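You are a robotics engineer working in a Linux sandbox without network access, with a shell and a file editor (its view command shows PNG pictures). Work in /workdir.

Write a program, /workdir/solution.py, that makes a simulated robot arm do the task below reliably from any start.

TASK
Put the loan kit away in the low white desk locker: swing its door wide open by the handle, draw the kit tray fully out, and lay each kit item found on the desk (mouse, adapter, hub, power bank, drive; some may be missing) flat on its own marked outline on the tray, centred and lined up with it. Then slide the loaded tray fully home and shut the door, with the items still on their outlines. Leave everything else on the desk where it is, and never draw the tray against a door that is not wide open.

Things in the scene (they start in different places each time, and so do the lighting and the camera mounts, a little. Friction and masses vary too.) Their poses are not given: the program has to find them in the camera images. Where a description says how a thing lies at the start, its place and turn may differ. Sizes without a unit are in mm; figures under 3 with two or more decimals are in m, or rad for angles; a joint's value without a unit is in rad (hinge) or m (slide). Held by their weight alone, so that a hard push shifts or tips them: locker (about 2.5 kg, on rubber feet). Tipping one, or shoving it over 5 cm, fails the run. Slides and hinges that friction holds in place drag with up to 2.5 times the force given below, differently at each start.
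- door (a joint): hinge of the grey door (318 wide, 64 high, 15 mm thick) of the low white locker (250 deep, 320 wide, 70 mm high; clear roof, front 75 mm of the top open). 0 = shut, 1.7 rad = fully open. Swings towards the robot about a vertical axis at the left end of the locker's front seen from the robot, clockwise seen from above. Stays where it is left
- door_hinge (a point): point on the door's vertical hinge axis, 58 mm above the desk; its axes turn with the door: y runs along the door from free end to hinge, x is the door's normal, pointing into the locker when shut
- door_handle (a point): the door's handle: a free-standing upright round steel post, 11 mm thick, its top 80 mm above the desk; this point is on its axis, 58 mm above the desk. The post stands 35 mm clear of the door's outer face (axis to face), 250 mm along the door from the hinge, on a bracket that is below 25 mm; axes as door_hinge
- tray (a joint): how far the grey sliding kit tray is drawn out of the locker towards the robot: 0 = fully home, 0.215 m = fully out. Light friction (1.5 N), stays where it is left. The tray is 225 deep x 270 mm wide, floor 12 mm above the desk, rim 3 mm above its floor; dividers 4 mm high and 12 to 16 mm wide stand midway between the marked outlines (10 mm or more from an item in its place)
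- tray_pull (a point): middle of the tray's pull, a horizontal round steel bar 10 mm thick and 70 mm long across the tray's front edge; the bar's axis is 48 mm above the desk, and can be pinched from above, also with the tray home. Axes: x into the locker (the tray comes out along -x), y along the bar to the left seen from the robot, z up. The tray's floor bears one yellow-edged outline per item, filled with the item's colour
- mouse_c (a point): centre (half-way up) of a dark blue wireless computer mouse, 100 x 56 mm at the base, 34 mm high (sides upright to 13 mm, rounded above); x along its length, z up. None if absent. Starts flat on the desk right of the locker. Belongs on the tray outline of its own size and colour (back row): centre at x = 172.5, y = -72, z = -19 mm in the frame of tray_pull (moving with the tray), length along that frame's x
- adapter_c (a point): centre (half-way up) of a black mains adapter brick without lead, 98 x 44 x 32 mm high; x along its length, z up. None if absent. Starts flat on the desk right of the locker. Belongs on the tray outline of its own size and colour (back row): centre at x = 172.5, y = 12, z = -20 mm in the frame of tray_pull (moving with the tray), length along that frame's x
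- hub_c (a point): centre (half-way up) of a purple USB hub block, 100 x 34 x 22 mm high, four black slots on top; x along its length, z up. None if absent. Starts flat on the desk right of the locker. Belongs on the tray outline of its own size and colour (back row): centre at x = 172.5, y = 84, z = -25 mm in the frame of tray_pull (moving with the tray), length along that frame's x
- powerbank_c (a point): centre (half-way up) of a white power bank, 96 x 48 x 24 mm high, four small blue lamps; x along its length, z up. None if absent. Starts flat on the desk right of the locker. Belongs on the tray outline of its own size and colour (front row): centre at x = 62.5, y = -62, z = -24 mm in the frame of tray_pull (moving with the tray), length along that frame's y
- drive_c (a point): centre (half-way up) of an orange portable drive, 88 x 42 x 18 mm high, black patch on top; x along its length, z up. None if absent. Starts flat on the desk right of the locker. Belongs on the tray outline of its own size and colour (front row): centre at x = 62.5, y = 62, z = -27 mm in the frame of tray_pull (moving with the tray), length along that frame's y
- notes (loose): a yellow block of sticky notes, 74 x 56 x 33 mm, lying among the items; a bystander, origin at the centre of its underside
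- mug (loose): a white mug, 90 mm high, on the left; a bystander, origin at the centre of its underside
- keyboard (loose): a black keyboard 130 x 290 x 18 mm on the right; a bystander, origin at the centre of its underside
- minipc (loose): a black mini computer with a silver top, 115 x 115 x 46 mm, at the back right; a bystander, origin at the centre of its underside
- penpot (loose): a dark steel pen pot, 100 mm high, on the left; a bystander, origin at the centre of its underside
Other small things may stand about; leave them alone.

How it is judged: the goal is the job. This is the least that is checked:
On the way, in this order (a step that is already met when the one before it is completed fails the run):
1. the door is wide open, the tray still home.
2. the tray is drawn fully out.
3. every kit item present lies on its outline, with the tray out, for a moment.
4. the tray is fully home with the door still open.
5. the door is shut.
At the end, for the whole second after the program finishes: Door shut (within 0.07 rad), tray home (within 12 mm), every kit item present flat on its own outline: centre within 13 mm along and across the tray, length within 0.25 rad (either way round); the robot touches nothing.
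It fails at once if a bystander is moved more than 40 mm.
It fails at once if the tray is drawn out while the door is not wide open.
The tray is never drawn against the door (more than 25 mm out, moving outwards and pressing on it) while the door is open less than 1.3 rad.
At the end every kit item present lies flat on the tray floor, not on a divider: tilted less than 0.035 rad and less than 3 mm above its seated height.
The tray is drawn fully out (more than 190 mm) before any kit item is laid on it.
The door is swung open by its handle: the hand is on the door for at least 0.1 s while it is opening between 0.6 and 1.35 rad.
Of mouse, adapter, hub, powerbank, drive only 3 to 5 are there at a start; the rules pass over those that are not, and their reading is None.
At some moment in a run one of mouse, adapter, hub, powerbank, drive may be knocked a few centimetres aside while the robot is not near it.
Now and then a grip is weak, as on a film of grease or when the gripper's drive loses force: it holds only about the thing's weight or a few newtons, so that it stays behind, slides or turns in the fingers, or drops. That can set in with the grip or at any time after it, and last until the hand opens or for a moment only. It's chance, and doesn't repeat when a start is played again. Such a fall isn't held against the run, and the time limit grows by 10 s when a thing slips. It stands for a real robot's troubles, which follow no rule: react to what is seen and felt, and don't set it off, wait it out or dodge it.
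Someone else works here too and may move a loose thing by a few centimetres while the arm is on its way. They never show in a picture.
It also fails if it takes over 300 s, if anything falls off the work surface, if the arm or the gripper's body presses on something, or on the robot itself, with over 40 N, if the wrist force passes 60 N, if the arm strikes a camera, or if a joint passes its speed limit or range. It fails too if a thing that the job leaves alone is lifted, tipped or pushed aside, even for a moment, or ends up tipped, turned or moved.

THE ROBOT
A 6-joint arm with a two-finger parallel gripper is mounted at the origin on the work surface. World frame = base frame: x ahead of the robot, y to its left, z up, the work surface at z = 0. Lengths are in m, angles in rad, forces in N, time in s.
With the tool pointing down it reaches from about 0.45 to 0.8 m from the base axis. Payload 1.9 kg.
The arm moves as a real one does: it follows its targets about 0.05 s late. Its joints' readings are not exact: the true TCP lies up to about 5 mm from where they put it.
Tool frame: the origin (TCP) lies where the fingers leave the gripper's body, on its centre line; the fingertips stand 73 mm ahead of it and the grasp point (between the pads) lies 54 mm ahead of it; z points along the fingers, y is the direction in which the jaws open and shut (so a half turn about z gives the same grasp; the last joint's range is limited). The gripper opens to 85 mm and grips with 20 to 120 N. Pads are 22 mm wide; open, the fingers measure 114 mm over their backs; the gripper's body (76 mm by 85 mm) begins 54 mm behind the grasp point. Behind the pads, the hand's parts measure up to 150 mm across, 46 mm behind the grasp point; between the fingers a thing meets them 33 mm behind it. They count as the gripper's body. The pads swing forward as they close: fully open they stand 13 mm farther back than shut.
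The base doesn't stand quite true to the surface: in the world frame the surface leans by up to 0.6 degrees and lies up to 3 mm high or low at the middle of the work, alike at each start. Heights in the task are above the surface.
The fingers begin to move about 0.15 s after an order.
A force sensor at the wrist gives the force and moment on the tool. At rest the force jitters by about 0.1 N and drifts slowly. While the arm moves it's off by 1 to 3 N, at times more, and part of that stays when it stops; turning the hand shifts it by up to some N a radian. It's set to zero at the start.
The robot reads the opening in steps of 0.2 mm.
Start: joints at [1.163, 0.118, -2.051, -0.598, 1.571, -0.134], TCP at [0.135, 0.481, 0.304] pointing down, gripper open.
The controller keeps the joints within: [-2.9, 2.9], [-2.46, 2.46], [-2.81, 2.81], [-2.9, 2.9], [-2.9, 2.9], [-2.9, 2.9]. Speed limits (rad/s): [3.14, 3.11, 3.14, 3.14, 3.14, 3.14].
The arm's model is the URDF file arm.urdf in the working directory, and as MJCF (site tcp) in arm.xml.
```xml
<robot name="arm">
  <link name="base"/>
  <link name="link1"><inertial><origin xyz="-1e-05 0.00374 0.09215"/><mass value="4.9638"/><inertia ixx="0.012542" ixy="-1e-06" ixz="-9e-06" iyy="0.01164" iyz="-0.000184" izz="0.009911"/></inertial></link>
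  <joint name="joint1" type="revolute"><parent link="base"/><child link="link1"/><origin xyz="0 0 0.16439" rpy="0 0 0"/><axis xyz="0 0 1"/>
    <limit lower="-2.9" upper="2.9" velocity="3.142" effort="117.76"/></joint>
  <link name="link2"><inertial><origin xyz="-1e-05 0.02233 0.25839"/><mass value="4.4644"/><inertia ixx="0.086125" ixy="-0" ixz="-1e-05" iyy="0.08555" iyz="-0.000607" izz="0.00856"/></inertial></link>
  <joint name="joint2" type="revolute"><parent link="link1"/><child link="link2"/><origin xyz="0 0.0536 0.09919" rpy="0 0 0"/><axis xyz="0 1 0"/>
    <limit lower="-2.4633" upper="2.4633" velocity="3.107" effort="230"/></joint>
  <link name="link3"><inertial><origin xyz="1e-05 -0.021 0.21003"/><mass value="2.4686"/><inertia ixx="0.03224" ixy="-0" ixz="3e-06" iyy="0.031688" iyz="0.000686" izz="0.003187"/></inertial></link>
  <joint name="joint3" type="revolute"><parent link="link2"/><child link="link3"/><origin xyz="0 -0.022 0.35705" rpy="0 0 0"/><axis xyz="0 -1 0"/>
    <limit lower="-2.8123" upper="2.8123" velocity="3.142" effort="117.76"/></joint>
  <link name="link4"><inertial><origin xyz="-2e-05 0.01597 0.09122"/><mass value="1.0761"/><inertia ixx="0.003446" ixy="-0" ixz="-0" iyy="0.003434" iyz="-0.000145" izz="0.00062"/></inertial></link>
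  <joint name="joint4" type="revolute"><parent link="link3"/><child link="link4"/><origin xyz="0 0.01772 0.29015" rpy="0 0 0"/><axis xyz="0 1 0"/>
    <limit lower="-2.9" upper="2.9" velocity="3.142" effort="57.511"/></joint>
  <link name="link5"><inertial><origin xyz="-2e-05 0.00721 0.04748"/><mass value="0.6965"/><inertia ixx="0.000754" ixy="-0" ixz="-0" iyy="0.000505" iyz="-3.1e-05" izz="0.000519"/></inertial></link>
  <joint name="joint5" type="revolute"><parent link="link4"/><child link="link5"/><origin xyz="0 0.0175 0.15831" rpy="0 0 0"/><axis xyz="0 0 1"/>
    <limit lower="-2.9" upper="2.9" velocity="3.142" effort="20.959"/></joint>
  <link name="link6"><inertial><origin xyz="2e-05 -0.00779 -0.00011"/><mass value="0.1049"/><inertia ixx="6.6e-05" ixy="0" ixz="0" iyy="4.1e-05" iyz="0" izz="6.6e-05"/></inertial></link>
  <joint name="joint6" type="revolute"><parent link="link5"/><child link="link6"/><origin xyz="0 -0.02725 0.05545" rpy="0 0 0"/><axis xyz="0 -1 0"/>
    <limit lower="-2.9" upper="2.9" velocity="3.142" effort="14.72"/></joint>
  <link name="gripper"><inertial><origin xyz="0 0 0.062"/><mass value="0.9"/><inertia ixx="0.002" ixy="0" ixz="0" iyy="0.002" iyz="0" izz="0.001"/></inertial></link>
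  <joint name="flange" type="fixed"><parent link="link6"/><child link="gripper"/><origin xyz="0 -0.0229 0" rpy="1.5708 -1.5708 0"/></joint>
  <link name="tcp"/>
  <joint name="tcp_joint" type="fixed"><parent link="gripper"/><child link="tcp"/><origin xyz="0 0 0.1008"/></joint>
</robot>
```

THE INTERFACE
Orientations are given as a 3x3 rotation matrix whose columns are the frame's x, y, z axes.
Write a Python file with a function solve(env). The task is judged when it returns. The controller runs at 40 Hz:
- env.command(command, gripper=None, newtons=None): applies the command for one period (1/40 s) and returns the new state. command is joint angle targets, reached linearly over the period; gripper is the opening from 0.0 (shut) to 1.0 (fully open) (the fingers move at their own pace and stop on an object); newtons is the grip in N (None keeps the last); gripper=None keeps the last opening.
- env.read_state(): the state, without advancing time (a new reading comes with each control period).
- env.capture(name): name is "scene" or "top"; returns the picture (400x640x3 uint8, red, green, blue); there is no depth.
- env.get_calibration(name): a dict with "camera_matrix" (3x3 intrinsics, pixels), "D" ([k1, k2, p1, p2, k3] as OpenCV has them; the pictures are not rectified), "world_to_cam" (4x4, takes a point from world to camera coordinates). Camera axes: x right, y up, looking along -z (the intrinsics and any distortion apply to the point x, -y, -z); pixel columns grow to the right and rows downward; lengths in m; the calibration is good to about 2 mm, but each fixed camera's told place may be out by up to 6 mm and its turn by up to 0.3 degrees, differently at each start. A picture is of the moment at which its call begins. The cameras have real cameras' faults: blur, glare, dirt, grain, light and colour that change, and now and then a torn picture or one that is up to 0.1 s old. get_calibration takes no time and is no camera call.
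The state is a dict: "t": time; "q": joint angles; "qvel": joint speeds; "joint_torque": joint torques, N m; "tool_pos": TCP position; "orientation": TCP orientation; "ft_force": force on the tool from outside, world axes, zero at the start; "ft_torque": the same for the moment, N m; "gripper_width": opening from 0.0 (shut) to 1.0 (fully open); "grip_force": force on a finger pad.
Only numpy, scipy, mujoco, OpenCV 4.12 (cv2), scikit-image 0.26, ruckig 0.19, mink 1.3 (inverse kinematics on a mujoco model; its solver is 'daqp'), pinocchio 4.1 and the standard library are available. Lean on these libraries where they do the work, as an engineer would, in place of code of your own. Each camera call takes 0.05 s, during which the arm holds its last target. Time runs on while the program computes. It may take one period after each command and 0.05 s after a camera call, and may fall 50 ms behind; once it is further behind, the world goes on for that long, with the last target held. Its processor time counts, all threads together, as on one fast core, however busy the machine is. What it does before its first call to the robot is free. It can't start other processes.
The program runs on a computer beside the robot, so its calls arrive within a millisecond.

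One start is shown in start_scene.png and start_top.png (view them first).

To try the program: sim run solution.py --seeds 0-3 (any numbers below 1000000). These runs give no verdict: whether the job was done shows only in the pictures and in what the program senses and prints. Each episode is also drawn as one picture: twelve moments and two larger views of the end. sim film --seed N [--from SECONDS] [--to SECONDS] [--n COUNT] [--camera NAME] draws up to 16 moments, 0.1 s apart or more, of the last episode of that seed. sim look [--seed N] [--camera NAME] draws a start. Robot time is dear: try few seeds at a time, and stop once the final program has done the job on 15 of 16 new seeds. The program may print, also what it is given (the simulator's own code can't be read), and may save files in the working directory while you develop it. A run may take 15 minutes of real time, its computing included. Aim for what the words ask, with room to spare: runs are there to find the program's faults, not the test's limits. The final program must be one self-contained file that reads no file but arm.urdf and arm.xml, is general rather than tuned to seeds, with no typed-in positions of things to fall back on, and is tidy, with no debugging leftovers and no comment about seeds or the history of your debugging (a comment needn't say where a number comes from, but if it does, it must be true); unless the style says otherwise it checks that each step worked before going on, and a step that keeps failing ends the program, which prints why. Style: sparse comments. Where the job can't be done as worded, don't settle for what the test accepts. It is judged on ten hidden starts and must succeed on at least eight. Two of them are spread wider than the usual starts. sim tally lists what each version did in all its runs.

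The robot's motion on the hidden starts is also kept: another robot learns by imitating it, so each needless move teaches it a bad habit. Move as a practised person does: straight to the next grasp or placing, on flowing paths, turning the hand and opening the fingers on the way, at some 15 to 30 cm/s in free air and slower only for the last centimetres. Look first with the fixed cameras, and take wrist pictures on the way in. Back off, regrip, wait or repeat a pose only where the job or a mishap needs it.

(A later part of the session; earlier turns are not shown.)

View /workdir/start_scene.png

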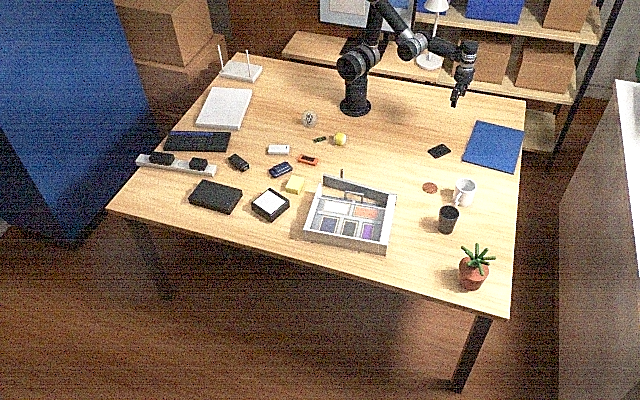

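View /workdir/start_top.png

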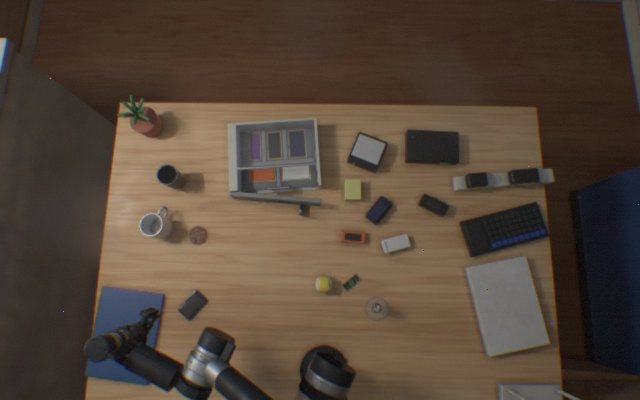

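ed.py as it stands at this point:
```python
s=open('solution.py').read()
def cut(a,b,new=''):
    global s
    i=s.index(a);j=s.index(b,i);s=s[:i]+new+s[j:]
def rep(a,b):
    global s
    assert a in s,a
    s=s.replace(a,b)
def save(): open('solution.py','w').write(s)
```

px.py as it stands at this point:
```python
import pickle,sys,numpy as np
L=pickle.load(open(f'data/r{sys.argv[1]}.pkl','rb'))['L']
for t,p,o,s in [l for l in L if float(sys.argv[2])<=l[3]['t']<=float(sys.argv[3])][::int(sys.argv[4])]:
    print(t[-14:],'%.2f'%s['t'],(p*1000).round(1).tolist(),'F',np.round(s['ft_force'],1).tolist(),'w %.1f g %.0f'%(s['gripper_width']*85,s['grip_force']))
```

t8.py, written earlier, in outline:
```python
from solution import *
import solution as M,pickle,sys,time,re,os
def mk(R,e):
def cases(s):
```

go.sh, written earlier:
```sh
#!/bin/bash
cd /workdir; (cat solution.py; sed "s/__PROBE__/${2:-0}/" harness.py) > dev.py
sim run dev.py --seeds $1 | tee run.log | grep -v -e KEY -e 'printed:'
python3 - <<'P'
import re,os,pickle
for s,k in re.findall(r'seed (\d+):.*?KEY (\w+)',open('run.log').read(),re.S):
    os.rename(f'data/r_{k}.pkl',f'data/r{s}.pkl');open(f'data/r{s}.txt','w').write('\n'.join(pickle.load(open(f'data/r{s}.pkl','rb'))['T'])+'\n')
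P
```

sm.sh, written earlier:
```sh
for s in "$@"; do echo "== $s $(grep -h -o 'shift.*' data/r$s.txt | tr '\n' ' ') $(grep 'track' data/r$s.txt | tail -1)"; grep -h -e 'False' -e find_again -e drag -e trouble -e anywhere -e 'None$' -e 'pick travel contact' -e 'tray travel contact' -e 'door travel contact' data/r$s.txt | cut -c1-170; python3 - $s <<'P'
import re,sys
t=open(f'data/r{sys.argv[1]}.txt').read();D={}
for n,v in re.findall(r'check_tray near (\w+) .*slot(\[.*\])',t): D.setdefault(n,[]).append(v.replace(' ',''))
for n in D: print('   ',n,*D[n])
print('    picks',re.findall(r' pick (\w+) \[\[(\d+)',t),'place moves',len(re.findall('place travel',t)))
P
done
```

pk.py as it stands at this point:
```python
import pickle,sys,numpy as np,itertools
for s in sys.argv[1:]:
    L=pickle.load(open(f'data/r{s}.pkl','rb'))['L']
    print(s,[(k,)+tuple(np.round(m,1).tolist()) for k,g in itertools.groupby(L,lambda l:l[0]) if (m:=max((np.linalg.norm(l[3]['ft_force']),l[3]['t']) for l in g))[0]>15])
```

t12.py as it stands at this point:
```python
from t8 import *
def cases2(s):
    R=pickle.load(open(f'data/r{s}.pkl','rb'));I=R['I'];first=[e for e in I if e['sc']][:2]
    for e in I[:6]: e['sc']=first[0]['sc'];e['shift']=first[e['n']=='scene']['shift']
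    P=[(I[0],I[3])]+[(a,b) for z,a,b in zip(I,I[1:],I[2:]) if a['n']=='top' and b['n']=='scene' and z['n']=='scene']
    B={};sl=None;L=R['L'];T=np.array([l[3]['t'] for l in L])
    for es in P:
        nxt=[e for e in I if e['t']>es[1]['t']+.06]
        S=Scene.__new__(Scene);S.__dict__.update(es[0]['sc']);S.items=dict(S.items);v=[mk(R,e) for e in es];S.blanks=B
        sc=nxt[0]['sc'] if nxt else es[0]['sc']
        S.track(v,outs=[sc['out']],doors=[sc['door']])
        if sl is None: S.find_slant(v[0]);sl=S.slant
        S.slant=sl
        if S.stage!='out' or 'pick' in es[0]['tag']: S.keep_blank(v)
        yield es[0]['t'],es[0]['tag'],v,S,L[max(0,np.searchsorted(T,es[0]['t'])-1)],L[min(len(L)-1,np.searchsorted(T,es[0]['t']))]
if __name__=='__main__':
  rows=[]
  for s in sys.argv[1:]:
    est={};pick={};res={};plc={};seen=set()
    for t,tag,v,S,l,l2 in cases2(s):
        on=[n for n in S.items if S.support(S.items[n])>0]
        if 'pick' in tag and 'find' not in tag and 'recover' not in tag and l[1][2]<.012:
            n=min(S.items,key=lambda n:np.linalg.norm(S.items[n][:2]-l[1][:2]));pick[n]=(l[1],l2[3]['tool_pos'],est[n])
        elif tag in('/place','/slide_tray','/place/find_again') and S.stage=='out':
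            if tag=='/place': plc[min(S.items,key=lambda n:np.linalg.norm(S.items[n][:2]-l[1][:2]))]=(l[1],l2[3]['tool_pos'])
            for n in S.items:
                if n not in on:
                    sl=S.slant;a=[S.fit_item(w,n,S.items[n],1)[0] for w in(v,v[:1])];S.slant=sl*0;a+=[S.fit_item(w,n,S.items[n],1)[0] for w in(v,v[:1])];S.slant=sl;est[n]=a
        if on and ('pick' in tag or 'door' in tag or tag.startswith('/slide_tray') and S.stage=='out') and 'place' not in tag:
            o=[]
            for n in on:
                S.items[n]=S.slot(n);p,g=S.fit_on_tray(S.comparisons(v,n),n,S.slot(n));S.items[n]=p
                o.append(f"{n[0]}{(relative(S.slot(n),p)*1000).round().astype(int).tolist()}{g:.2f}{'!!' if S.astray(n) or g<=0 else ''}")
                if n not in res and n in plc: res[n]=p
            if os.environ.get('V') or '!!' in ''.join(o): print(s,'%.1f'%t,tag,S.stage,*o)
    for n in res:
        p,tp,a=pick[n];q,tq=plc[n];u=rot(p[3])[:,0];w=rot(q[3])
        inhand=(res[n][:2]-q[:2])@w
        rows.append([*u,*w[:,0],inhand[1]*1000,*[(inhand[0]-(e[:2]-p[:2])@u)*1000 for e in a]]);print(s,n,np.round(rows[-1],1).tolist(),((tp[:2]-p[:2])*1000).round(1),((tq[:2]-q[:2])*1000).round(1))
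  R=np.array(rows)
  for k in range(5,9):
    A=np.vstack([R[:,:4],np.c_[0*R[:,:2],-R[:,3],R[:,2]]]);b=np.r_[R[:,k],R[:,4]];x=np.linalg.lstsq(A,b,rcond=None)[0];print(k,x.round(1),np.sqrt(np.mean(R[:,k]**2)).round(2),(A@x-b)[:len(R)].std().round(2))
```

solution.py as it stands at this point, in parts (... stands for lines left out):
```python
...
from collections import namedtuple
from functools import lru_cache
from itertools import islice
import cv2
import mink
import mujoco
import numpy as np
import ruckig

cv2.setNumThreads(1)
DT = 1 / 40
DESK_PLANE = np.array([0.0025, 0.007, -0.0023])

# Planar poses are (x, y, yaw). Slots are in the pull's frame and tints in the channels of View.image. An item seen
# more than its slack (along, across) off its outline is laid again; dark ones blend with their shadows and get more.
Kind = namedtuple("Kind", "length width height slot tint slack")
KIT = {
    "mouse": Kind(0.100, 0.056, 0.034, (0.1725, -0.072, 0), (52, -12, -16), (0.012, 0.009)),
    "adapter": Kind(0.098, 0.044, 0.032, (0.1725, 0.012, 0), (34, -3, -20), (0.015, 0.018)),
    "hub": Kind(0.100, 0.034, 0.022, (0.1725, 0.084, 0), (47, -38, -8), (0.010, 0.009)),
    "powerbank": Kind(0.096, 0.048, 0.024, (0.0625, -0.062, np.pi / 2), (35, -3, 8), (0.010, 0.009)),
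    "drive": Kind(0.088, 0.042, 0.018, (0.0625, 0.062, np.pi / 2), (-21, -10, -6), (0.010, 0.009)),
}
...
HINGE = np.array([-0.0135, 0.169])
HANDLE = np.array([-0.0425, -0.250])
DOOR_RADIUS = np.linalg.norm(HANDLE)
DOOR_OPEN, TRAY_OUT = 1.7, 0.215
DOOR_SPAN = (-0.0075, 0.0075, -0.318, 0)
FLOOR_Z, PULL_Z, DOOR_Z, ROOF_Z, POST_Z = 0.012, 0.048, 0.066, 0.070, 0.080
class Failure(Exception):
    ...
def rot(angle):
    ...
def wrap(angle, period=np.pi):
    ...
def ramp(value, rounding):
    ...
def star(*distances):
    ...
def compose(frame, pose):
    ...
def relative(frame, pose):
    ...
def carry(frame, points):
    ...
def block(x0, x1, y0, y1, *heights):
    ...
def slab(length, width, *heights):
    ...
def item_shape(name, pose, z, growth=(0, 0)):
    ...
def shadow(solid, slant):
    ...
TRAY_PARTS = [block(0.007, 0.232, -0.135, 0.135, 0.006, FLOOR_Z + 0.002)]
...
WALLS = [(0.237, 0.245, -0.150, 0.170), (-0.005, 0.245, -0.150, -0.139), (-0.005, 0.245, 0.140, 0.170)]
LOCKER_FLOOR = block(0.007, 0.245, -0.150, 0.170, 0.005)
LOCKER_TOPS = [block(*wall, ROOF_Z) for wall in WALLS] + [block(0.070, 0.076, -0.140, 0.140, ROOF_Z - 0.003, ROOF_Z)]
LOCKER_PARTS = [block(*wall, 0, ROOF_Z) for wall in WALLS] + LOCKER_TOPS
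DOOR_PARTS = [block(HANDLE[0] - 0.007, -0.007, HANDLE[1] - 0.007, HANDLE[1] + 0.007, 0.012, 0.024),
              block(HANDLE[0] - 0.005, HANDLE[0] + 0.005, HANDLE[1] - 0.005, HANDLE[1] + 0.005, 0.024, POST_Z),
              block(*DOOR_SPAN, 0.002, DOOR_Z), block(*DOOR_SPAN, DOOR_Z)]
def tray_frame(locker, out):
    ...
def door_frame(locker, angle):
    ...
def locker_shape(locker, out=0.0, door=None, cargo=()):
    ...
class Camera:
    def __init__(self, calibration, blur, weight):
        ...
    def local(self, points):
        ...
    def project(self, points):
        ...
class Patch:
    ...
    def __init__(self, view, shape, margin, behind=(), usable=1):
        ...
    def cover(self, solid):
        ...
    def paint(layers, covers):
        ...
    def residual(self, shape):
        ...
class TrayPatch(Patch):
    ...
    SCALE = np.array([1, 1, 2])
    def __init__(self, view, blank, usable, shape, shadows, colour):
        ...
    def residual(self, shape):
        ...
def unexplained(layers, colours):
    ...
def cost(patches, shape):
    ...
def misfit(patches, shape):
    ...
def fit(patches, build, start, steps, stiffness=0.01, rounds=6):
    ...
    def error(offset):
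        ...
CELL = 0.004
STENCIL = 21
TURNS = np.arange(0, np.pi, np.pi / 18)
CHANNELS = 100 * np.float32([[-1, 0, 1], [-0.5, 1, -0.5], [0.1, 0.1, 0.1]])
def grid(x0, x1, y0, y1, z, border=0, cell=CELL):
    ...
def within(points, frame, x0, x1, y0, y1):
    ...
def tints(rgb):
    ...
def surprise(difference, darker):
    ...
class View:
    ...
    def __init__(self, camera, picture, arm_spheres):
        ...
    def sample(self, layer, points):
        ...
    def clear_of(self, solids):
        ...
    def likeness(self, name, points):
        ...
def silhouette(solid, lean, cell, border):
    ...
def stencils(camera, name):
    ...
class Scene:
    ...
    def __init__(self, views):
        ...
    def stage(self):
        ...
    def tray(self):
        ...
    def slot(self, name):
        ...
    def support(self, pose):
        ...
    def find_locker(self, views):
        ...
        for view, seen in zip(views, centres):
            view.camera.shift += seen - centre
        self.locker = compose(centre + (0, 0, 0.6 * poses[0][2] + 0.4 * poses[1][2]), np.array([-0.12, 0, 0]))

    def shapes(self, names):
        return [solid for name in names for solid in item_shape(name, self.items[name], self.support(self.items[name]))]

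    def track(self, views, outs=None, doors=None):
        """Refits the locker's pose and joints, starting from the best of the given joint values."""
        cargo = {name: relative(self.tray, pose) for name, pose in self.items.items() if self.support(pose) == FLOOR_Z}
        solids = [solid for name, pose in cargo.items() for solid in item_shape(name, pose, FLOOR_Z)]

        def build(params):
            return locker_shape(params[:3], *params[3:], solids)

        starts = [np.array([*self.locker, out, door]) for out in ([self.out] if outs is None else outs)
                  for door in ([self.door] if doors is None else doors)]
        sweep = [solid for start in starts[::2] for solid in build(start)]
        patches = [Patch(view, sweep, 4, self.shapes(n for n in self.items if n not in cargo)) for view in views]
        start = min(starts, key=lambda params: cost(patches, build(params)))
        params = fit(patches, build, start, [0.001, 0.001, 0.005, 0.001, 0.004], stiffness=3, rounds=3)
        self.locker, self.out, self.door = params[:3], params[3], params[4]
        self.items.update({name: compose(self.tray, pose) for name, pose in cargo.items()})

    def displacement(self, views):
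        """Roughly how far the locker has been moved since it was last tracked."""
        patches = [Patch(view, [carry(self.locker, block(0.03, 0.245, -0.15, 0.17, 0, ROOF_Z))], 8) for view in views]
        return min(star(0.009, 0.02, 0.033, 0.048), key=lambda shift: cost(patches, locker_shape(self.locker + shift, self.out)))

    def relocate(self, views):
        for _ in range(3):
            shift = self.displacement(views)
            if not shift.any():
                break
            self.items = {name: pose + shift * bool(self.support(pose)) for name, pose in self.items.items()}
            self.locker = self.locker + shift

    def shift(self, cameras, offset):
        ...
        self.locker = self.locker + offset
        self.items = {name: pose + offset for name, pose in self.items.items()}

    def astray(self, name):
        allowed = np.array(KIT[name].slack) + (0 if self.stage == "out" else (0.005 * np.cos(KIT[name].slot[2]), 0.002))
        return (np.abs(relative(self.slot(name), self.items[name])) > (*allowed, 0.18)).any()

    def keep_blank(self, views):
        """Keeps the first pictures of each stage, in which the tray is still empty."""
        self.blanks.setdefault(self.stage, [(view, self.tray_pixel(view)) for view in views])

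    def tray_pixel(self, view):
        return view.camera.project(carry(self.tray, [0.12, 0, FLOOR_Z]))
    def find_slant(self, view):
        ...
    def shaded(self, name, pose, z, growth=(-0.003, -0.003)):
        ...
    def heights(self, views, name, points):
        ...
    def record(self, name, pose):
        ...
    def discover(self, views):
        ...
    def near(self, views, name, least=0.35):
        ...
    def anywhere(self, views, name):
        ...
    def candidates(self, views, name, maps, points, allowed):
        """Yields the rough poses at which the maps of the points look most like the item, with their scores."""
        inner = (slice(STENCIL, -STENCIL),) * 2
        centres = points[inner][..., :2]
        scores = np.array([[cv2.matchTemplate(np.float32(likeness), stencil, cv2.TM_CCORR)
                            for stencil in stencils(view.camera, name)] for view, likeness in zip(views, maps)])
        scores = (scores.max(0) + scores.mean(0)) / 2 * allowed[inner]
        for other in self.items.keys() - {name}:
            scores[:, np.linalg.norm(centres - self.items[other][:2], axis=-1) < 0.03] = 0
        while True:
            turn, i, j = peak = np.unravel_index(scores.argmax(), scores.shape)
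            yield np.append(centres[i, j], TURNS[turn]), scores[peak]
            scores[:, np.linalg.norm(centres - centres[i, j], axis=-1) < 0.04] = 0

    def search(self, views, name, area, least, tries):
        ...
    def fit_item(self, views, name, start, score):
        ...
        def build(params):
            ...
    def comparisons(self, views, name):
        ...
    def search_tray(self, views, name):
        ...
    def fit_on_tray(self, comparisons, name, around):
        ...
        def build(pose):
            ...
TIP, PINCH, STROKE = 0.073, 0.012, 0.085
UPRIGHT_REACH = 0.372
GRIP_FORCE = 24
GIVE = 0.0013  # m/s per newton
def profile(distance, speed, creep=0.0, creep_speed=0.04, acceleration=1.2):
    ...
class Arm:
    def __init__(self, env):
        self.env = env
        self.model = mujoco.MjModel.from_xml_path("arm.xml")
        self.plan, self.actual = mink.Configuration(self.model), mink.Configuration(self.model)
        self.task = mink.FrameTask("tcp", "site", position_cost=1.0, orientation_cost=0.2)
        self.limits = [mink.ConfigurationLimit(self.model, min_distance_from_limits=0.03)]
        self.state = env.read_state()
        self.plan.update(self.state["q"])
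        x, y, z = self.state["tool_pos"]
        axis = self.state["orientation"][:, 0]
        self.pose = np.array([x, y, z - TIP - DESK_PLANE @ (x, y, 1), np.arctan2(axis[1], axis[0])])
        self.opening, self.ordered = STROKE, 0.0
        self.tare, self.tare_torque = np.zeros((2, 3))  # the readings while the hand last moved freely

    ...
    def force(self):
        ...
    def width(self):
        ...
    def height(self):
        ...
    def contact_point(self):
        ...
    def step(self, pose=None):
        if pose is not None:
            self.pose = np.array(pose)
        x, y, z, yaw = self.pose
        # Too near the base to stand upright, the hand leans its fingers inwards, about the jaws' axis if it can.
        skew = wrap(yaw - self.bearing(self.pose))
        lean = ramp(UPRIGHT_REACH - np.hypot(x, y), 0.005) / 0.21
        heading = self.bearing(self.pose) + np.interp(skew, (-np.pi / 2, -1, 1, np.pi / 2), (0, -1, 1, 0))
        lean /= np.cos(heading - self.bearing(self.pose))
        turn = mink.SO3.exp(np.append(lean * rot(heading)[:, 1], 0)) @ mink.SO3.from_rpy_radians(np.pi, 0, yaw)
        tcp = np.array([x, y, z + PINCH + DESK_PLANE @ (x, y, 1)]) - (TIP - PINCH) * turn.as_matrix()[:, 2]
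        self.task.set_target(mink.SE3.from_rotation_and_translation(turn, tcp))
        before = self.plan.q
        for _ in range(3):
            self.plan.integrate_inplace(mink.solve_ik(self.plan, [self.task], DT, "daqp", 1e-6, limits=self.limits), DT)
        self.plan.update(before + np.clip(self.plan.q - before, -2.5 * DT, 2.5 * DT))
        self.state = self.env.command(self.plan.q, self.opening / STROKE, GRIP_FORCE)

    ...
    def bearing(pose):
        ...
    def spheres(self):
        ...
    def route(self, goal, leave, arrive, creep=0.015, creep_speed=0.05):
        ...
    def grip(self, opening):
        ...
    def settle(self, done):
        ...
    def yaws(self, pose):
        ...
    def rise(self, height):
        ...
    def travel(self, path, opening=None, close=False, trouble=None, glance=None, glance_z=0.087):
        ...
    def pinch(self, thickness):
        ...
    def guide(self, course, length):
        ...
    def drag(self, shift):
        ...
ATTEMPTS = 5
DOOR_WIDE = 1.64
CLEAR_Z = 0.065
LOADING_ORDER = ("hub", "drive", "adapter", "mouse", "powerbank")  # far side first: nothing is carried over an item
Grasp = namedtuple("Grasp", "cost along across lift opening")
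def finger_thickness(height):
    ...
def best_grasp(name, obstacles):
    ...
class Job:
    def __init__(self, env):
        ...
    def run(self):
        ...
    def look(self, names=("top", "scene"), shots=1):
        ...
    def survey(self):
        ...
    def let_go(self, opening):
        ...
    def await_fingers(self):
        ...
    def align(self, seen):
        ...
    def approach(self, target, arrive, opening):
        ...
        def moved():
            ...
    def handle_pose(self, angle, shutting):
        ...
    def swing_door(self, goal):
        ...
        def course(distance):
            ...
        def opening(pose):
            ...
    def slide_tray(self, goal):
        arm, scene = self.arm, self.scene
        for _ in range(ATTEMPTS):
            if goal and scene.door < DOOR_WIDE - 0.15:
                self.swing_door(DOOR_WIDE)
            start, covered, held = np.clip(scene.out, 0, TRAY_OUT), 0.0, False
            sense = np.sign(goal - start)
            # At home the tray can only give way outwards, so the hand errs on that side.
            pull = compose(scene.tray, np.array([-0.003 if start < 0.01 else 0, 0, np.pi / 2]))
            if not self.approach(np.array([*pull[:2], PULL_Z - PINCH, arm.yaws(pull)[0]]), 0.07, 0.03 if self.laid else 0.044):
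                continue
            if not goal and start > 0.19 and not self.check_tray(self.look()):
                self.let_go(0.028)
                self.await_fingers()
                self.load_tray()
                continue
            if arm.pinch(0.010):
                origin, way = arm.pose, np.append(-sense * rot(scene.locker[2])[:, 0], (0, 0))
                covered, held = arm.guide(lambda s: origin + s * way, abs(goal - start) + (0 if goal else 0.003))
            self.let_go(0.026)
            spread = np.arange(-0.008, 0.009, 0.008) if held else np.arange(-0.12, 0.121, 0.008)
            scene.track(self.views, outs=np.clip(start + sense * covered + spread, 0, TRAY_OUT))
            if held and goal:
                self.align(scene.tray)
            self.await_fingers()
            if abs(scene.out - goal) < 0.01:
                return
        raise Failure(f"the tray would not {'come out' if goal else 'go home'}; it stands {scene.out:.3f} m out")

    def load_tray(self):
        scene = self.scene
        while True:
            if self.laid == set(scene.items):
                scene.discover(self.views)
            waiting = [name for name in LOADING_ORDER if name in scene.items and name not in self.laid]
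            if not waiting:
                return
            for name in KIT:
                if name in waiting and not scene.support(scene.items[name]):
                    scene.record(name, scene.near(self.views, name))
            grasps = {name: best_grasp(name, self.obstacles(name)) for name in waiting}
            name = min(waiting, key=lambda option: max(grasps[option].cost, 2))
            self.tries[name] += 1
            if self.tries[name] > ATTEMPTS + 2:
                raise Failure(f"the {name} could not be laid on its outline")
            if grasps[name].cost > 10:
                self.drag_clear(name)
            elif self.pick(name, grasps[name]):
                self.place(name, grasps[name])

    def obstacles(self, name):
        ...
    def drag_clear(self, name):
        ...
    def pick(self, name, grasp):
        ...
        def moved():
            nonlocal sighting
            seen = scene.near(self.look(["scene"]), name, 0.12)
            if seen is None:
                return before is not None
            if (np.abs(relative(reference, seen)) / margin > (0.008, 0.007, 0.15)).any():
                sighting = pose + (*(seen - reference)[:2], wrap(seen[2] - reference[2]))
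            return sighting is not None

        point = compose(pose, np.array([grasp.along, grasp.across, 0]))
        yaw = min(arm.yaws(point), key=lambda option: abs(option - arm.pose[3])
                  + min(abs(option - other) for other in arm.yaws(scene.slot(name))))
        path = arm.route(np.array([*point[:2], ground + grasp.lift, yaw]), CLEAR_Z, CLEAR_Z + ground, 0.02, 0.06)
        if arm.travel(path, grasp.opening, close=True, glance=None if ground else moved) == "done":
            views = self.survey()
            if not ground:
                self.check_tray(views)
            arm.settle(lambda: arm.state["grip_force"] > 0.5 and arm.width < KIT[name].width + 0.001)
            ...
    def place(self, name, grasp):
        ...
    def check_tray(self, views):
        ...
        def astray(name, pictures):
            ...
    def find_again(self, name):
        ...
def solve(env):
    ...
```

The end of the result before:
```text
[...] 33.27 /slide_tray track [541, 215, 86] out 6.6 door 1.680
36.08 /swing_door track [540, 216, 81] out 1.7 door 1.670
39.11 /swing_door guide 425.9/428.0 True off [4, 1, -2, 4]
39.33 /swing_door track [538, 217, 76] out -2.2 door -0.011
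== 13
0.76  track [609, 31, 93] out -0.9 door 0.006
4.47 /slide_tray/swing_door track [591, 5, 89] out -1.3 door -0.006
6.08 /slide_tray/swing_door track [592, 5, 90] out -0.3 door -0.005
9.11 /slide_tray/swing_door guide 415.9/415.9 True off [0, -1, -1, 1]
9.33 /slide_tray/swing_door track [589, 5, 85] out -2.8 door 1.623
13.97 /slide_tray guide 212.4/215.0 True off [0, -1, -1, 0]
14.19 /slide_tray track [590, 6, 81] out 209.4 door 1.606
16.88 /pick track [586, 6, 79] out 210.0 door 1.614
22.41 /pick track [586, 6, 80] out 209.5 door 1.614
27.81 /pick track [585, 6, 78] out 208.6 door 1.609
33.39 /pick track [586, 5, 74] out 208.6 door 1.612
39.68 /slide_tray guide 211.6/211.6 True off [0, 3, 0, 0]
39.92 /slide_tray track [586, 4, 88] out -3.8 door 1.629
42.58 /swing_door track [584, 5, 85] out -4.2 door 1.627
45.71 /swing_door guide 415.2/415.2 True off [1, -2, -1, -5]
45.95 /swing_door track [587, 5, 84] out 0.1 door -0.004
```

```bash
cd /workdir && cat > e.py <<'E'
from ed import *
rep('''        """Refits the locker's pose and joints, starting from the best of the given joint values."""
''','''        """Refits the locker's pose and joints, starting from the best of the given joint values."""
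        home = outs is None and self.out == 0
''')
rep("start, [0.001, 0.001, 0.005, 0.001, 0.004], stiffness=3","start, [0.001, 0.001, 0.005, 0 if home else 0.001, 0.004], stiffness=3")
rep('''            start, covered, held = np.clip(scene.out, 0, TRAY_OUT), 0.0, False
''','''            start, covered, held = TRAY_OUT if scene.out > TRAY_OUT - 0.008 else max(scene.out, 0), 0.0, False
''')
rep("abs(goal - start) + (0 if goal else 0.003))","abs(goal - start) + (0 if goal else 0.002))")
cut("            spread = np.arange(-0.008, 0.009","        raise Failure(f\"the tray would",'''            felt = start + sense * covered
            spread = np.arange(-0.008, 0.009, 0.008) if held else np.arange(-0.12, 0.121, 0.008)
            scene.track(self.views, outs=np.clip(felt + spread, 0, TRAY_OUT))
            if held and goal:
                self.align(scene.tray)
            self.await_fingers()
            if sense * (goal - ((scene.out + felt) / 2 if held else scene.out)) < (0.012 if goal else 0.007):
                if not goal:
                    scene.move_tray(scene.locker, 0.0)
                return
''')
rep('''        self.locker, self.out, self.door = params[:3], params[3], params[4]
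        self.items.update({name: compose(self.tray, pose) for name, pose in cargo.items()})
''','''        self.move_tray(params[:3], params[3])
        self.door = params[4]
''')
rep('''        cargo = {name: relative(self.tray, pose) for name, pose in self.items.items() if self.support(pose) == FLOOR_Z}
''','''        cargo = self.cargo()
''')
rep('''    def track(self''','''    def cargo(self):
        return {name: relative(self.tray, pose) for name, pose in self.items.items() if self.support(pose) == FLOOR_Z}

    def move_tray(self, locker, out):
        cargo, self.locker, self.out = self.cargo(), locker, out
        self.items.update({name: compose(self.tray, pose) for name, pose in cargo.items()})

    def track(self''')
rep('''            self.items = {name: pose + shift * bool(self.support(pose)) for name, pose in self.items.items()}
            self.locker = self.locker + shift
''','''            self.move_tray(self.locker + shift, self.out)
''')
rep('''        self.state = self.env.command(self.plan.q, self.opening / STROKE, GRIP_FORCE)
''','''        width, self.state = self.width, self.env.command(self.plan.q, self.opening / STROKE, GRIP_FORCE)
        self.stalled = abs(self.width - width) < 0.0005
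''')
rep("self.opening, self.ordered = STROKE, 0.0","self.opening, self.ordered, self.stalled = STROKE, 0.0, True")
rep('arm.state["grip_force"] > 0.5 and arm.width','arm.stalled and arm.width')
save()
E
python3 e.py; python3 px.py 10 23.9 24.6 1;python3 px.py 10 45.4 46 1
cat > t14.py <<'E'
from t8 import *
for s in sys.argv[1:]:
    R=pickle.load(open(f'data/r{s}.pkl','rb'));I=R['I'];first=[e for e in I if e['sc']][:2]
    for e in I[:6]: e['sc']=first[0]['sc'];e['shift']=first[e['n']=='scene']['shift']
    S=Scene.__new__(Scene);S.__dict__.update(I[0]['sc']);S.find_slant(mk(R,I[0]));sl=S.slant
    L=R['L'];T=np.array([l[3]['t'] for l in L])
    for e in I:
        if e['tag'].endswith('pick/travel'):
            S.__dict__.update(e['sc']);p=L[np.searchsorted(T,e['t'])][1]
            n=min(S.items,key=lambda n:np.linalg.norm(S.items[n][:2]-p[:2]));v=[mk(R,e)]
            Q=[];o=Scene.fit_item
            def w(s_,*a): r=o(s_,*a);Q.append((round(float(a[3]),2),round(float(r[1]),2)));return r
            Scene.fit_item=w;r=S.near(v,n,.12);Scene.fit_item=o
            x,y,a=S.items[n];pts=grid(x-.008,x+.008,y-.008,y+.008,FLOOR_Z,STENCIL)
            k=np.abs(wrap(TURNS-a)).argmin();old=cv2.matchTemplate(v[0].likeness(n,pts),stencils(v[0].camera,n)[k],cv2.TM_CCORR).max()
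            print(s,'%.1f'%e['t'],n,Q,'old %.2f'%old,None if r is None else (relative(S.items[n],r)*1000).round())
E
OPENBLAS_NUM_THREADS=1 python3 t14.py 2 3 4 6 8 9 10 11 12 13
```

```text
/pick/travel 23.92 [424.6, -338.6, 7.5, 1464.5] F [0.3, 0.5, -0.0] w 78.5 g 0
/pick/travel 23.94 [424.6, -338.6, 6.3, 1464.5] F [0.0, 0.9, -0.3] w 78.5 g 0
/pick/travel 23.97 [424.6, -338.6, 5.5, 1464.5] F [-0.3, 0.6, -0.5] w 78.5 g 0
/pick/travel 23.99 [424.6, -338.6, 5.1, 1464.5] F [0.2, -0.1, -0.7] w 78.5 g 0
/pick/travel 24.02 [424.6, -338.6, 5.0, 1464.5] F [0.3, -0.1, -0.6] w 78.5 g 0
/pick/travel 24.04 [424.6, -338.6, 5.0, 1464.5] F [0.0, -0.6, -0.9] w 78.5 g 0
/pick 24.23 [424.6, -338.6, 5.0, 1464.5] F [0.3, -0.1, 0.4] w 56.3 g 0
/pick 24.26 [424.6, -338.6, 5.0, 1464.5] F [1.5, -1.1, 2.3] w 55.1 g 27
/place/travel 24.28 [424.6, -338.6, 5.0, 1464.5] F [0.7, -0.8, -0.1] w 55.1 g 27
/place/travel 24.31 [424.6, -338.6, 5.3, 1464.5] F [0.3, -0.2, -0.3] w 55.1 g 27
/place/travel 24.33 [424.6, -338.6, 5.8, 1464.5] F [0.2, -0.3, -0.8] w 55.1 g 27
/place/travel 24.36 [424.6, -338.6, 7.0, 1464.5] F [0.2, -0.3, -1.8] w 55.1 g 27
/place/travel 24.38 [424.6, -338.6, 8.9, 1464.5] F [0.0, -0.5, -1.4] w 55.1 g 27
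/place/travel 24.41 [424.6, -338.6, 11.5, 1464.5] F [-0.1, -0.9, -1.5] w 55.1 g 27
/place/travel 24.43 [424.6, -338.6, 14.9, 1464.5] F [-0.8, -0.2, -2.1] w 55.1 g 27
/place/travel 24.46 [424.6, -338.6, 19.0, 1464.5] F [0.0, -0.1, -1.9] w 55.1 g 27
/place/travel 24.48 [424.6, -338.6, 23.9, 1464.5] F [-0.7, -1.1, -2.1] w 55.1 g 27
/place/travel 24.51 [424.6, -338.6, 29.4, 1464.5] F [-0.2, -1.6, -2.0] w 55.1 g 27
/place/travel 24.53 [424.6, -338.6, 35.3, 1464.5] F [0.2, -1.1, -1.8] w 55.1 g 27
/place/travel 24.56 [424.6, -338.6, 41.5, 1464.5] F [0.6, -0.2, -1.5] w 55.1 g 27
/place/travel 24.58 [424.6, -338.6, 47.7, 1464.4] F [0.1, 0.6, -1.7] w 55.1 g 27
/pick/travel 45.40 [511.0, 148.0, 22.7, -1473.6] F [0.6, -0.9, -0.2] w 66.0 g 0
/pick/travel 45.42 [511.0, 148.0, 21.2, -1473.6] F [0.9, 0.0, 0.3] w 66.0 g 0
/pick/travel 45.45 [511.0, 148.0, 20.1, -1473.6] F [1.3, 0.1, 0.4] w 66.0 g 0
/pick/travel 45.48 [511.0, 148.0, 19.4, -1473.6] F [1.4, -0.6, 4.2] w 66.0 g 1
/pick/travel 45.50 [511.0, 148.0, 19.1, -1473.6] F [1.3, -0.6, 0.2] w 66.0 g 0
/pick/travel 45.52 [511.0, 148.0, 19.0, -1473.6] F [0.3, 0.1, -0.6] w 66.0 g 0
/pick/travel 45.55 [511.0, 148.0, 19.0, -1473.6] F [1.0, -0.1, -0.1] w 66.0 g 0
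/pick 45.78 [511.0, 148.0, 19.0, -1473.6] F [-0.6, 0.0, 3.9] w 40.6 g 2
/place/travel 45.81 [511.0, 148.0, 19.0, -1473.6] F [-0.2, -0.0, 0.1] w 36.6 g 0
/place/travel 45.83 [511.0, 148.0, 19.3, -1473.6] F [-0.7, -0.1, 1.6] w 32.9 g 1
/place/travel 45.86 [511.0, 148.0, 19.8, -1473.6] F [1.7, 0.2, 3.7] w 29.2 g 5
/place/travel 45.88 [511.0, 148.0, 20.5, -1473.6] F [1.3, 0.5, 7.1] w 25.7 g 11
/place/travel 45.91 [511.0, 148.0, 21.2, -1473.6] F [1.1, 0.1, 7.8] w 21.9 g 12
/place/travel 45.93 [511.0, 148.0, 21.9, -1473.6] F [1.9, 0.8, 4.9] w 18.2 g 10
/place/travel 45.96 [511.0, 148.0, 22.4, -1473.6] F [1.3, 0.4, 5.2] w 14.5 g 11
/place/travel 45.98 [511.0, 148.0, 22.6, -1473.6] F [2.1, 0.2, 6.3] w 10.8 g 18
2 14.4 hub [(0.8, 0.72)] old 0.80 [ 1.  0. -3.]
2 20.9 drive [(0.76, 0.57)] old 0.74 [ -2.  -2. -21.]
2 26.9 mouse [(0.62, 0.34)] old 0.62 [ 4. -0. 21.]
2 33.0 powerbank [(0.77, 0.67)] old 0.77 [-1.  0.  9.]
3 13.9 hub [(0.84, 0.79)] old 0.81 [-2.  2. -9.]
3 20.4 drive [(0.6, 0.5)] old 0.60 [  1.  -3. -24.]
3 27.0 mouse [(0.61, 0.37)] old 0.60 [-2.  3.  9.]
3 31.9 powerbank [(0.82, 0.75)] old 0.82 [-0.  3. 18.]
4 14.4 hub [(0.8, 0.73)] old 0.80 [-0.  7.  5.]
4 20.9 adapter [(0.51, 0.32), (0.38, 0.22)] old 0.47 [ -6.  -1. -43.]
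4 26.3 mouse [(0.7, 0.5)] old 0.70 [-1. -3.  2.]
4 38.1 powerbank [(0.6, 0.47)] old 0.60 [-10.   4. -25.]
6 14.2 hub [(0.77, 0.69)] old 0.75 [-2.  4. -7.]
6 20.4 drive [(0.72, 0.62)] old 0.72 [ -1.  -4. -15.]
6 26.3 powerbank [(0.72, 0.65)] old 0.72 [2. 4. 9.]
6 39.9 adapter [(0.61, 0.37), (0.51, 0.33)] old 0.58 [ -6.  -3. -45.]
8 13.6 hub [(0.77, 0.73)] old 0.77 [-2.  3. -1.]
8 19.6 drive [(0.54, 0.42), (0.43, 0.22)] old 0.19 [ 69. -21. -34.]
8 20.3 drive [(0.58, 0.47), (0.49, 0.2)] old 0.58 [  0.  -2. -14.]
8 26.5 mouse [(0.66, 0.45)] old 0.65 [-2.  2. -5.]
8 31.2 powerbank [(0.74, 0.65)] old 0.72 [-2. -1. -2.]
9 14.0 hub [(0.89, 0.83)] old 0.89 [ 2. -0. 11.]
9 20.3 drive [(0.7, 0.61)] old 0.70 [ 6.  1. -9.]
9 26.6 adapter [(0.64, 0.38)] old 0.63 [ -4.   1. -34.]
9 32.1 mouse [(0.7, 0.43)] old 0.70 [ 2. -0. 42.]
9 37.5 powerbank [(0.82, 0.68)] old 0.82 [-2. -0. -1.]
10 14.4 drive [(0.5, 0.24), (0.36, 0.12)] old 0.49 [   24.    -2. -1253.]
10 15.8 drive [(0.57, 0.4)] old 0.55 [-1.000e+00 -1.700e+01  1.335e+03]
10 17.1 drive [(0.52, 0.33), (0.35, 0.1)] old 0.50 [  0.  -1. -18.]
10 23.2 mouse [(0.62, 0.38)] old 0.62 [-1. -1. 10.]
10 28.6 powerbank [(0.87, 0.79)] old 0.87 [ -0.   4. -20.]
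11 13.9 hub [(0.82, 0.74)] old 0.82 [-2.  3.  3.]
11 20.9 drive [(0.62, 0.52)] old 0.61 [-0. -2.  0.]
11 27.6 adapter [(0.6, 0.39)] old 0.60 [-1.  5.  5.]
11 33.4 mouse [(0.74, 0.53)] old 0.73 [ -0.  -0. -32.]
11 38.1 powerbank [(0.9, 0.79)] old 0.90 [ -3.  -3. -19.]
12 14.5 adapter [(0.69, 0.57)] old 0.69 [  0.   5. -31.]
12 20.3 mouse [(0.64, 0.53)] old 0.64 [  3.   2. -18.]
12 25.4 powerbank [(0.86, 0.83)] old 0.86 [-3.  1. -2.]
13 15.8 hub [(0.89, 0.81)] old 0.89 [-4. -2.  6.]
13 21.4 drive [(0.73, 0.62)] old 0.73 [ 2. -2.  0.]
13 26.8 adapter [(0.51, 0.2), (0.3, 0.01)] old 0.50 [  4.   6. -37.]
13 32.3 powerbank [(0.81, 0.74)] old 0.79 [-2.  4. -1.]
```

```bash
cd /workdir && cat > e.py <<'E'
from ed import *
rep('''        while True:
            turn, i, j = peak = np.unravel_index(scores.argmax(), scores.shape)
''','''        unturned = np.abs(wrap(TURNS - self.items[name][2])) < 0.2 if name in self.items else np.zeros(len(TURNS))
        while True:
            turn, i, j = peak = np.unravel_index((scores + 0.06 * unturned[:, None, None]).argmax(), scores.shape)
''')
save()
E
python3 e.py; export OPENBLAS_NUM_THREADS=1; python3 t14.py 10 8; V=1 python3 t12.py 2 3 4 6 8 9 10 11 12 13 | grep -E "open|shut" > a.txt
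sed -i "s/        S.track(v,outs=\[sc\['out'\]\],doors=\[sc\['door'\]\])/        S.move_tray(S.locker,0.0 if sc['out']<.01 else sc['out']);S.track(v,doors=[sc['door']])/" t12.py;  V=1 python3 t12.py 2 3 4 6 8 9 10 11 12 13 | grep -E "open|shut" > b.txt; paste -d'\n' a.txt b.txt
```

```text
10 14.4 drive [(0.49, 0.32), (0.33, 0.07)] old 0.49 [ 4. -4. 23.]
10 15.8 drive [(0.56, 0.3), (0.46, 0.15)] old 0.55 [3. 5. 4.]
10 17.1 drive [(0.52, 0.33), (0.34, 0.15)] old 0.50 [  0.  -1. -19.]
10 23.2 mouse [(0.62, 0.38)] old 0.62 [-1. -1. 11.]
10 28.6 powerbank [(0.87, 0.79)] old 0.87 [ -0.   4. -20.]
8 13.6 hub [(0.77, 0.73)] old 0.77 [-2.  3. -1.]
8 19.6 drive [(0.54, 0.42), (0.43, 0.22)] old 0.19 [ 69. -21. -34.]
8 20.3 drive [(0.58, 0.47), (0.49, 0.2)] old 0.58 [  0.  -2. -14.]
8 26.5 mouse [(0.66, 0.45)] old 0.65 [-2.  2. -5.]
8 31.2 powerbank [(0.74, 0.65)] old 0.72 [-2. -1. -2.]
2 47.8 /swing_door shut m[-2, -3, 35]0.43 h[2, -1, 1]0.53 p[-2, -1, -9]0.27 d[-1, -1, -4]0.57
2 47.8 /swing_door shut m[1, -3, 41]0.43 h[5, -1, 0]0.54 p[-1, -3, 10]0.25 d[-1, -5, 7]0.54
3 45.1 /swing_door shut m[11, -7, 41]0.60 h[4, -5, -4]0.59 p[-3, -4, 49]0.24 d[16, -4, 20]0.61!!
3 45.1 /swing_door shut m[12, -7, 40]0.59 h[5, -5, -4]0.59 p[-3, -5, 51]0.23 d[16, -4, 20]0.59!!
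4 51.1 /swing_door shut m[8, -4, 44]0.65 a[14, -5, 59]0.64 h[13, -4, -25]0.55 p[-1, -3, -56]0.17
4 51.1 /swing_door shut m[7, -3, 45]0.66 a[12, -6, 50]0.65 h[12, -4, -24]0.56 p[-1, -3, -47]0.16
6 53.4 /swing_door shut a[-1, -1, -12]0.50 h[0, -2, 3]0.54 p[-2, 4, -95]0.15 d[0, -1, -10]0.50
6 53.4 /swing_door shut a[1, -1, -10]0.53 h[3, -2, 2]0.57 p[-2, 0, -84]0.11 d[0, -4, -6]0.51
8 41.1 /swing_door shut m[5, -5, -7]0.59 h[-5, -5, -36]0.50 p[4, -2, -28]0.24 d[5, -2, -26]0.56
8 41.1 /swing_door shut m[8, -5, -5]0.62 h[-2, -4, -36]0.51 p[5, -3, -37]0.25 d[6, -5, -25]0.58
8 44.2 /swing_door shut m[9, -4, -1]0.59 h[-3, -4, -28]0.51 p[4, -4, -26]0.22 d[6, -5, -15]0.60
8 44.2 /swing_door shut m[10, -3, 8]0.58 h[-2, -4, -27]0.51 p[4, -4, -27]0.19 d[6, -5, -14]0.59
9 47.9 /swing_door open m[16, -2, 20]0.30 a[19, -15, -20]0.41 h[12, 0, -11]0.49 p[0, -13, 47]0.20!! d[23, 18, -49]0.54!!
9 47.9 /swing_door open m[12, -2, 21]0.34 a[14, -2, -9]0.48 h[8, 0, -13]0.55 p[0, -10, 23]0.22 d[22, 22, -43]0.61!!
9 48.5 /swing_door open m[12, -2, 31]0.31 a[15, -1, 4]0.46 h[10, 0, -14]0.54 p[1, -11, 32]0.27!! d[23, 21, -38]0.57!!
9 48.5 /swing_door open m[11, -2, 27]0.32 a[14, -1, -7]0.49 h[9, -1, -17]0.56 p[1, -10, 20]0.28 d[23, 22, -39]0.61!!
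9 62.7 /swing_door shut m[5, -4, -6]0.41 a[10, -4, -28]0.53 h[4, -2, -34]0.59 p[-1, -7, 8]0.28 d[-2, -6, 9]0.55
9 62.7 /swing_door shut m[6, -4, 2]0.39 a[10, -4, -26]0.51 h[4, -2, -29]0.59 p[-1, -7, 15]0.27 d[-2, -6, 13]0.54
9 66.0 /swing_door shut m[9, -1, 10]0.32 a[12, -2, -29]0.50 h[5, -2, -19]0.57 p[0, -10, 25]0.18 d[-1, -8, 10]0.53
9 66.0 /swing_door shut m[8, -1, 15]0.32 a[11, -2, -28]0.49 h[4, -2, -18]0.57 p[0, -8, 32]0.19 d[-1, -7, 8]0.50
10 38.8 /swing_door open m[11, -6, 5]0.28 p[-3, -9, 44]0.26 d[2, -13, 15]0.40!!
10 38.8 /swing_door open m[5, -5, -46]0.47 p[-4, -6, -7]0.24 d[2, -7, 2]0.60
10 39.4 /swing_door open m[12, -5, 3]0.27 p[-3, -10, 43]0.29 d[3, -13, 23]0.43!!
10 39.4 /swing_door open m[5, -5, -46]0.48 p[-4, -6, -7]0.25 d[2, -7, -1]0.59
10 58.4 /swing_door shut m[1, -2, -6]0.24 p[-3, -1, -9]0.18 d[2, -4, -3]0.49
10 58.4 /swing_door shut m[1, 0, 7]0.19 p[-3, -1, 5]0.25 d[2, -6, -3]0.49
10 61.7 /swing_door shut m[3, -2, 3]0.22 p[-2, -2, -61]0.15 d[2, -7, -27]0.53
10 61.7 /swing_door shut m[1, -1, 6]0.20 p[-2, -1, -51]0.13 d[2, -6, -11]0.50
11 48.4 /swing_door shut m[3, 0, 15]0.58 a[4, -7, -43]0.65 h[1, 0, -17]0.66 p[1, -4, 56]0.27 d[0, -3, 14]0.53
11 48.4 /swing_door shut m[5, 0, 15]0.56 a[6, -7, -44]0.65 h[3, 0, -17]0.66 p[1, -5, 62]0.27 d[0, -5, 18]0.54
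11 51.7 /swing_door shut m[5, 0, 24]0.46 a[7, -7, -64]0.61 h[3, 0, -16]0.62 p[0, -9, -23]0.05 d[0, -5, 17]0.56
11 51.7 /swing_door shut m[5, 0, 20]0.48 a[6, -7, -54]0.64 h[3, 0, -17]0.64 p[0, -6, -34]0.07 d[0, -5, 7]0.59
12 36.0 /swing_door shut m[2, -1, 61]0.53 a[-7, 0, -43]0.74 p[-2, -5, 25]0.33
12 36.0 /swing_door shut m[3, -1, 65]0.53 a[-4, 0, -44]0.74 p[-3, -6, 22]0.35
12 39.2 /swing_door shut m[2, -1, 63]0.52 a[-8, -1, -28]0.75 p[-2, -7, 29]0.12
12 39.2 /swing_door shut m[3, -1, 66]0.52 a[-5, 0, -32]0.75 p[-2, -8, 29]0.13
13 42.4 /swing_door shut a[-2, -13, -13]0.52 h[3, -3, 49]0.39 p[-2, 0, 59]0.15 d[2, -1, -19]0.64
13 42.4 /swing_door shut a[0, -12, 7]0.50 h[6, -4, 48]0.37 p[-4, 1, -5]0.17 d[2, -4, -19]0.61
13 45.8 /swing_door shut a[-1, -11, 38]0.44 h[7, -2, 47]0.37 p[-3, 2, -55]0.06 d[3, -3, -24]0.67
13 45.8 /swing_door shut a[-1, -11, 36]0.45 h[7, -2, 46]0.38 p[-3, 2, -55]0.05 d[3, -3, -23]0.68
```

```bash
cd /workdir && cat > e.py <<'E'
from ed import *
cut("        allowed = np.array(KIT[name].slack)","    def keep_blank",'''        deeper, extra = (0, 0) if self.stage == "out" else (0.004, 0.002)  # things look deeper inside the locker
        slot = compose(tray_frame(self.locker, self.out - deeper), np.array(KIT[name].slot))
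        return (np.abs(relative(slot, self.items[name])) > (*np.add(KIT[name].slack, extra), 0.18)).any()

''')
rep("DESK_PLANE = np.array([0.0025, 0.007, -0.0023])","DESK_PLANE = np.array([0.0025, 0.007, -0.0023])  # desk height = this @ (x, y, 1), as measured by touch")
rep('''        return min(star(0.009, 0.02, 0.033, 0.048), key=lambda shift: cost(patches, locker_shape(self.locker + shift, self.out)))''','''        return min(star(0.009, 0.02, 0.033, 0.048),
                   key=lambda shift: cost(patches, locker_shape(self.locker + shift, self.out)))''')
save()
E
python3 e.py; awk 'length>120' solution.py; time ./go.sh 100-103; bash sm.sh 100 101 102 103; python3 pk.py 100 101 102 103
```

```text
    """A picture as two hue channels and a weak brightness channel, all relative to the desk, so shadows count little."""
        shadows = [self.shaded(other, pose, self.support(pose))[0] for other, pose in self.items.items() if other != name]
        if arm.travel(path, opening, close=True, glance=None if self.laid else moved, glance_z=arrive + 0.012) == "done":
                side = np.sign(start - scene.door) if abs(scene.door - start) > 0.008 else (-1) ** attempt * (1 + attempt)
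            if not self.approach(np.array([*pull[:2], PULL_Z - PINCH, arm.yaws(pull)[0]]), 0.07, 0.03 if self.laid else 0.044):
            outcome = arm.travel(np.vstack([np.linspace(arm.pose, above, 9), np.linspace(above, goal + shift * away, 16)]))
seed 100: ran (43.0 s, 2.08 s of it while the program computed)
  peaks (forces smoothed over 0.04 s; joint_speed as a share of its limit): {'wrist_N': 24.47, 'joint_speed': 0.6}; upsets: ['powerbank knocked at 8.7 s']
    Put away: mouse, hub, powerbank
seed 101: ran (56.08 s, 2.8 s of it while the program computed)
  peaks (forces smoothed over 0.04 s; joint_speed as a share of its limit): {'wrist_N': 21.57, 'joint_speed': 0.52}; upsets: ['adapter knocked at 33.7 s']
    Put away: mouse, adapter, hub, powerbank, drive
seed 102: ran (42.49 s, 2.04 s of it while the program computed)
  peaks (forces smoothed over 0.04 s; joint_speed as a share of its limit): {'wrist_N': 24.26, 'joint_speed': 0.58}; upsets: ['adapter knocked at 11.6 s', 'mouse was moved 26 mm at 13.6 s']
    Put away: mouse, adapter, hub
seed 103: ran (45.23 s, 2.45 s of it while the program computed)
  peaks (forces smoothed over 0.04 s; joint_speed as a share of its limit): {'wrist_N': 21.62, 'joint_speed': 0.6}; upsets: ['locker was moved 18 mm at 3.0 s', 'powerbank knocked at 25.0 s']
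    Put away: hub, powerbank, drive
seed 100 drawn, picture: /workdir/pics/film_48_100.png
seed 101 drawn, picture: /workdir/pics/film_48_101.png
seed 102 drawn, picture: /workdir/pics/film_48_102.png
seed 103 drawn, picture: /workdir/pics/film_48_103.png
4 run
== 100 shift [0.9 7.8] shift [ 2.7 -0. ] shift [-3.2 -0.3]  40.54 /swing_door track [599, 136, 83] out 0.0 door 0.002
    hub [3,0,7] [3,1,6] [3,1,0] [6,2,-7] [4,2,-13]
    mouse [-4,1,39] [-4,0,23] [2,1,5] [1,1,15]
    powerbank [7,1,16] [6,-1,-25] [4,1,-52]
    picks [('hub', '420'), ('mouse', '300'), ('powerbank', '420')] place moves 3
== 101 shift [-0.  3.] shift [-0.7 -0. ] shift [-3.5 -0.3]  53.61 /swing_door track [581, 203, 84] out 0.0 door 0.001
44.99 /slide_tray/check_tray near powerbank 2 0 None
45.21 /slide_tray/check_tray anywhere powerbank 2 [(0.63, 0.35), (0.52, 0.29), (0.61, 0.13)] None
    hub [-4,0,22] [-4,0,21] [-4,0,30] [-3,1,29] [-4,1,26] [0,2,-6] [0,2,16]
    drive [-1,0,-4] [0,0,0] [0,0,0] [-1,2,-19] [0,-5,-11] [-1,-5,-1]
    adapter [-12,-16,-134] [-11,-14,-126] [-11,-13,-88] [-8,-15,-118] [-7,-13,-73]
    mouse [2,3,67] [1,3,67] [7,1,13] [7,1,23]
    powerbank [-1,-2,-56] [-2,0,-22]
    picks [('hub', '420'), ('drive', '420'), ('adapter', '420'), ('mouse', '300'), ('powerbank', '420')] place moves 5
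== 102 shift [-0.3 -2.9] shift [-3.2 -0.3]  40.04 /swing_door track [584, 103, 83] out 0.0 door -0.006
    hub [-1,-1,25] [-1,-1,26] [-1,-1,25] [3,0,1] [3,0,4]
    adapter [1,-11,-67] [2,-8,-38] [5,-12,-143] [2,-10,-81]
    mouse [2,1,23] [7,-1,21] [5,0,40]
    picks [('hub', '420'), ('adapter', '420'), ('mouse', '300')] place moves 3
== 103 shift [-0.1 -5.4] shift [-1.7 -0.1] shift [-0.8 -0.1]  42.79 /swing_door track [576, 151, 152] out 0.0 door 0.020
3.26 /slide_tray/swing_door travel trouble [491, 89, 101, 0] dz 50.5 w 44.9
    hub [1,-3,-5] [1,-4,0] [1,-4,-4] [6,-4,-10] [5,-5,-5]
    drive [4,-1,11] [4,-1,-16] [4,-7,-4] [4,-6,1]
    powerbank [1,-2,-3] [0,-6,38] [0,-7,24]
    picks [('hub', '420'), ('drive', '420'), ('powerbank', '820')] place moves 3
100 [('/place/travel', 17.3, 24.5), ('/slide_tray/pinch', 25.8, 31.4), ('/slide_tray/guide', 27.4, 33.3), ('/slide_tray', 25.9, 33.4), ('/swing_door/pinch', 17.1, 36.9)]
101 [('/place/travel', 15.5, 32.4), ('/place/travel', 15.6, 36.9), ('/slide_tray/guide', 25.0, 47.2), ('/slide_tray', 21.6, 47.2), ('/swing_door/pinch', 19.2, 50.0)]
102 [('/slide_tray/swing_door/guide', 17.3, 5.6), ('/place/travel', 15.0, 18.0), ('/place/travel', 15.2, 24.0), ('/place/travel', 15.4, 29.5), ('/slide_tray/guide', 26.6, 33.9), ('/slide_tray', 25.2, 34.0), ('/swing_door/guide', 20.5, 39.8), ('/swing_door', 18.6, 39.9)]
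103 [('/slide_tray/guide', 23.7, 35.6), ('/slide_tray', 22.7, 35.6), ('/swing_door/guide', 15.0, 40.3)]

real	1m3.515s
user	0m0.475s
sys	0m0.067s
```

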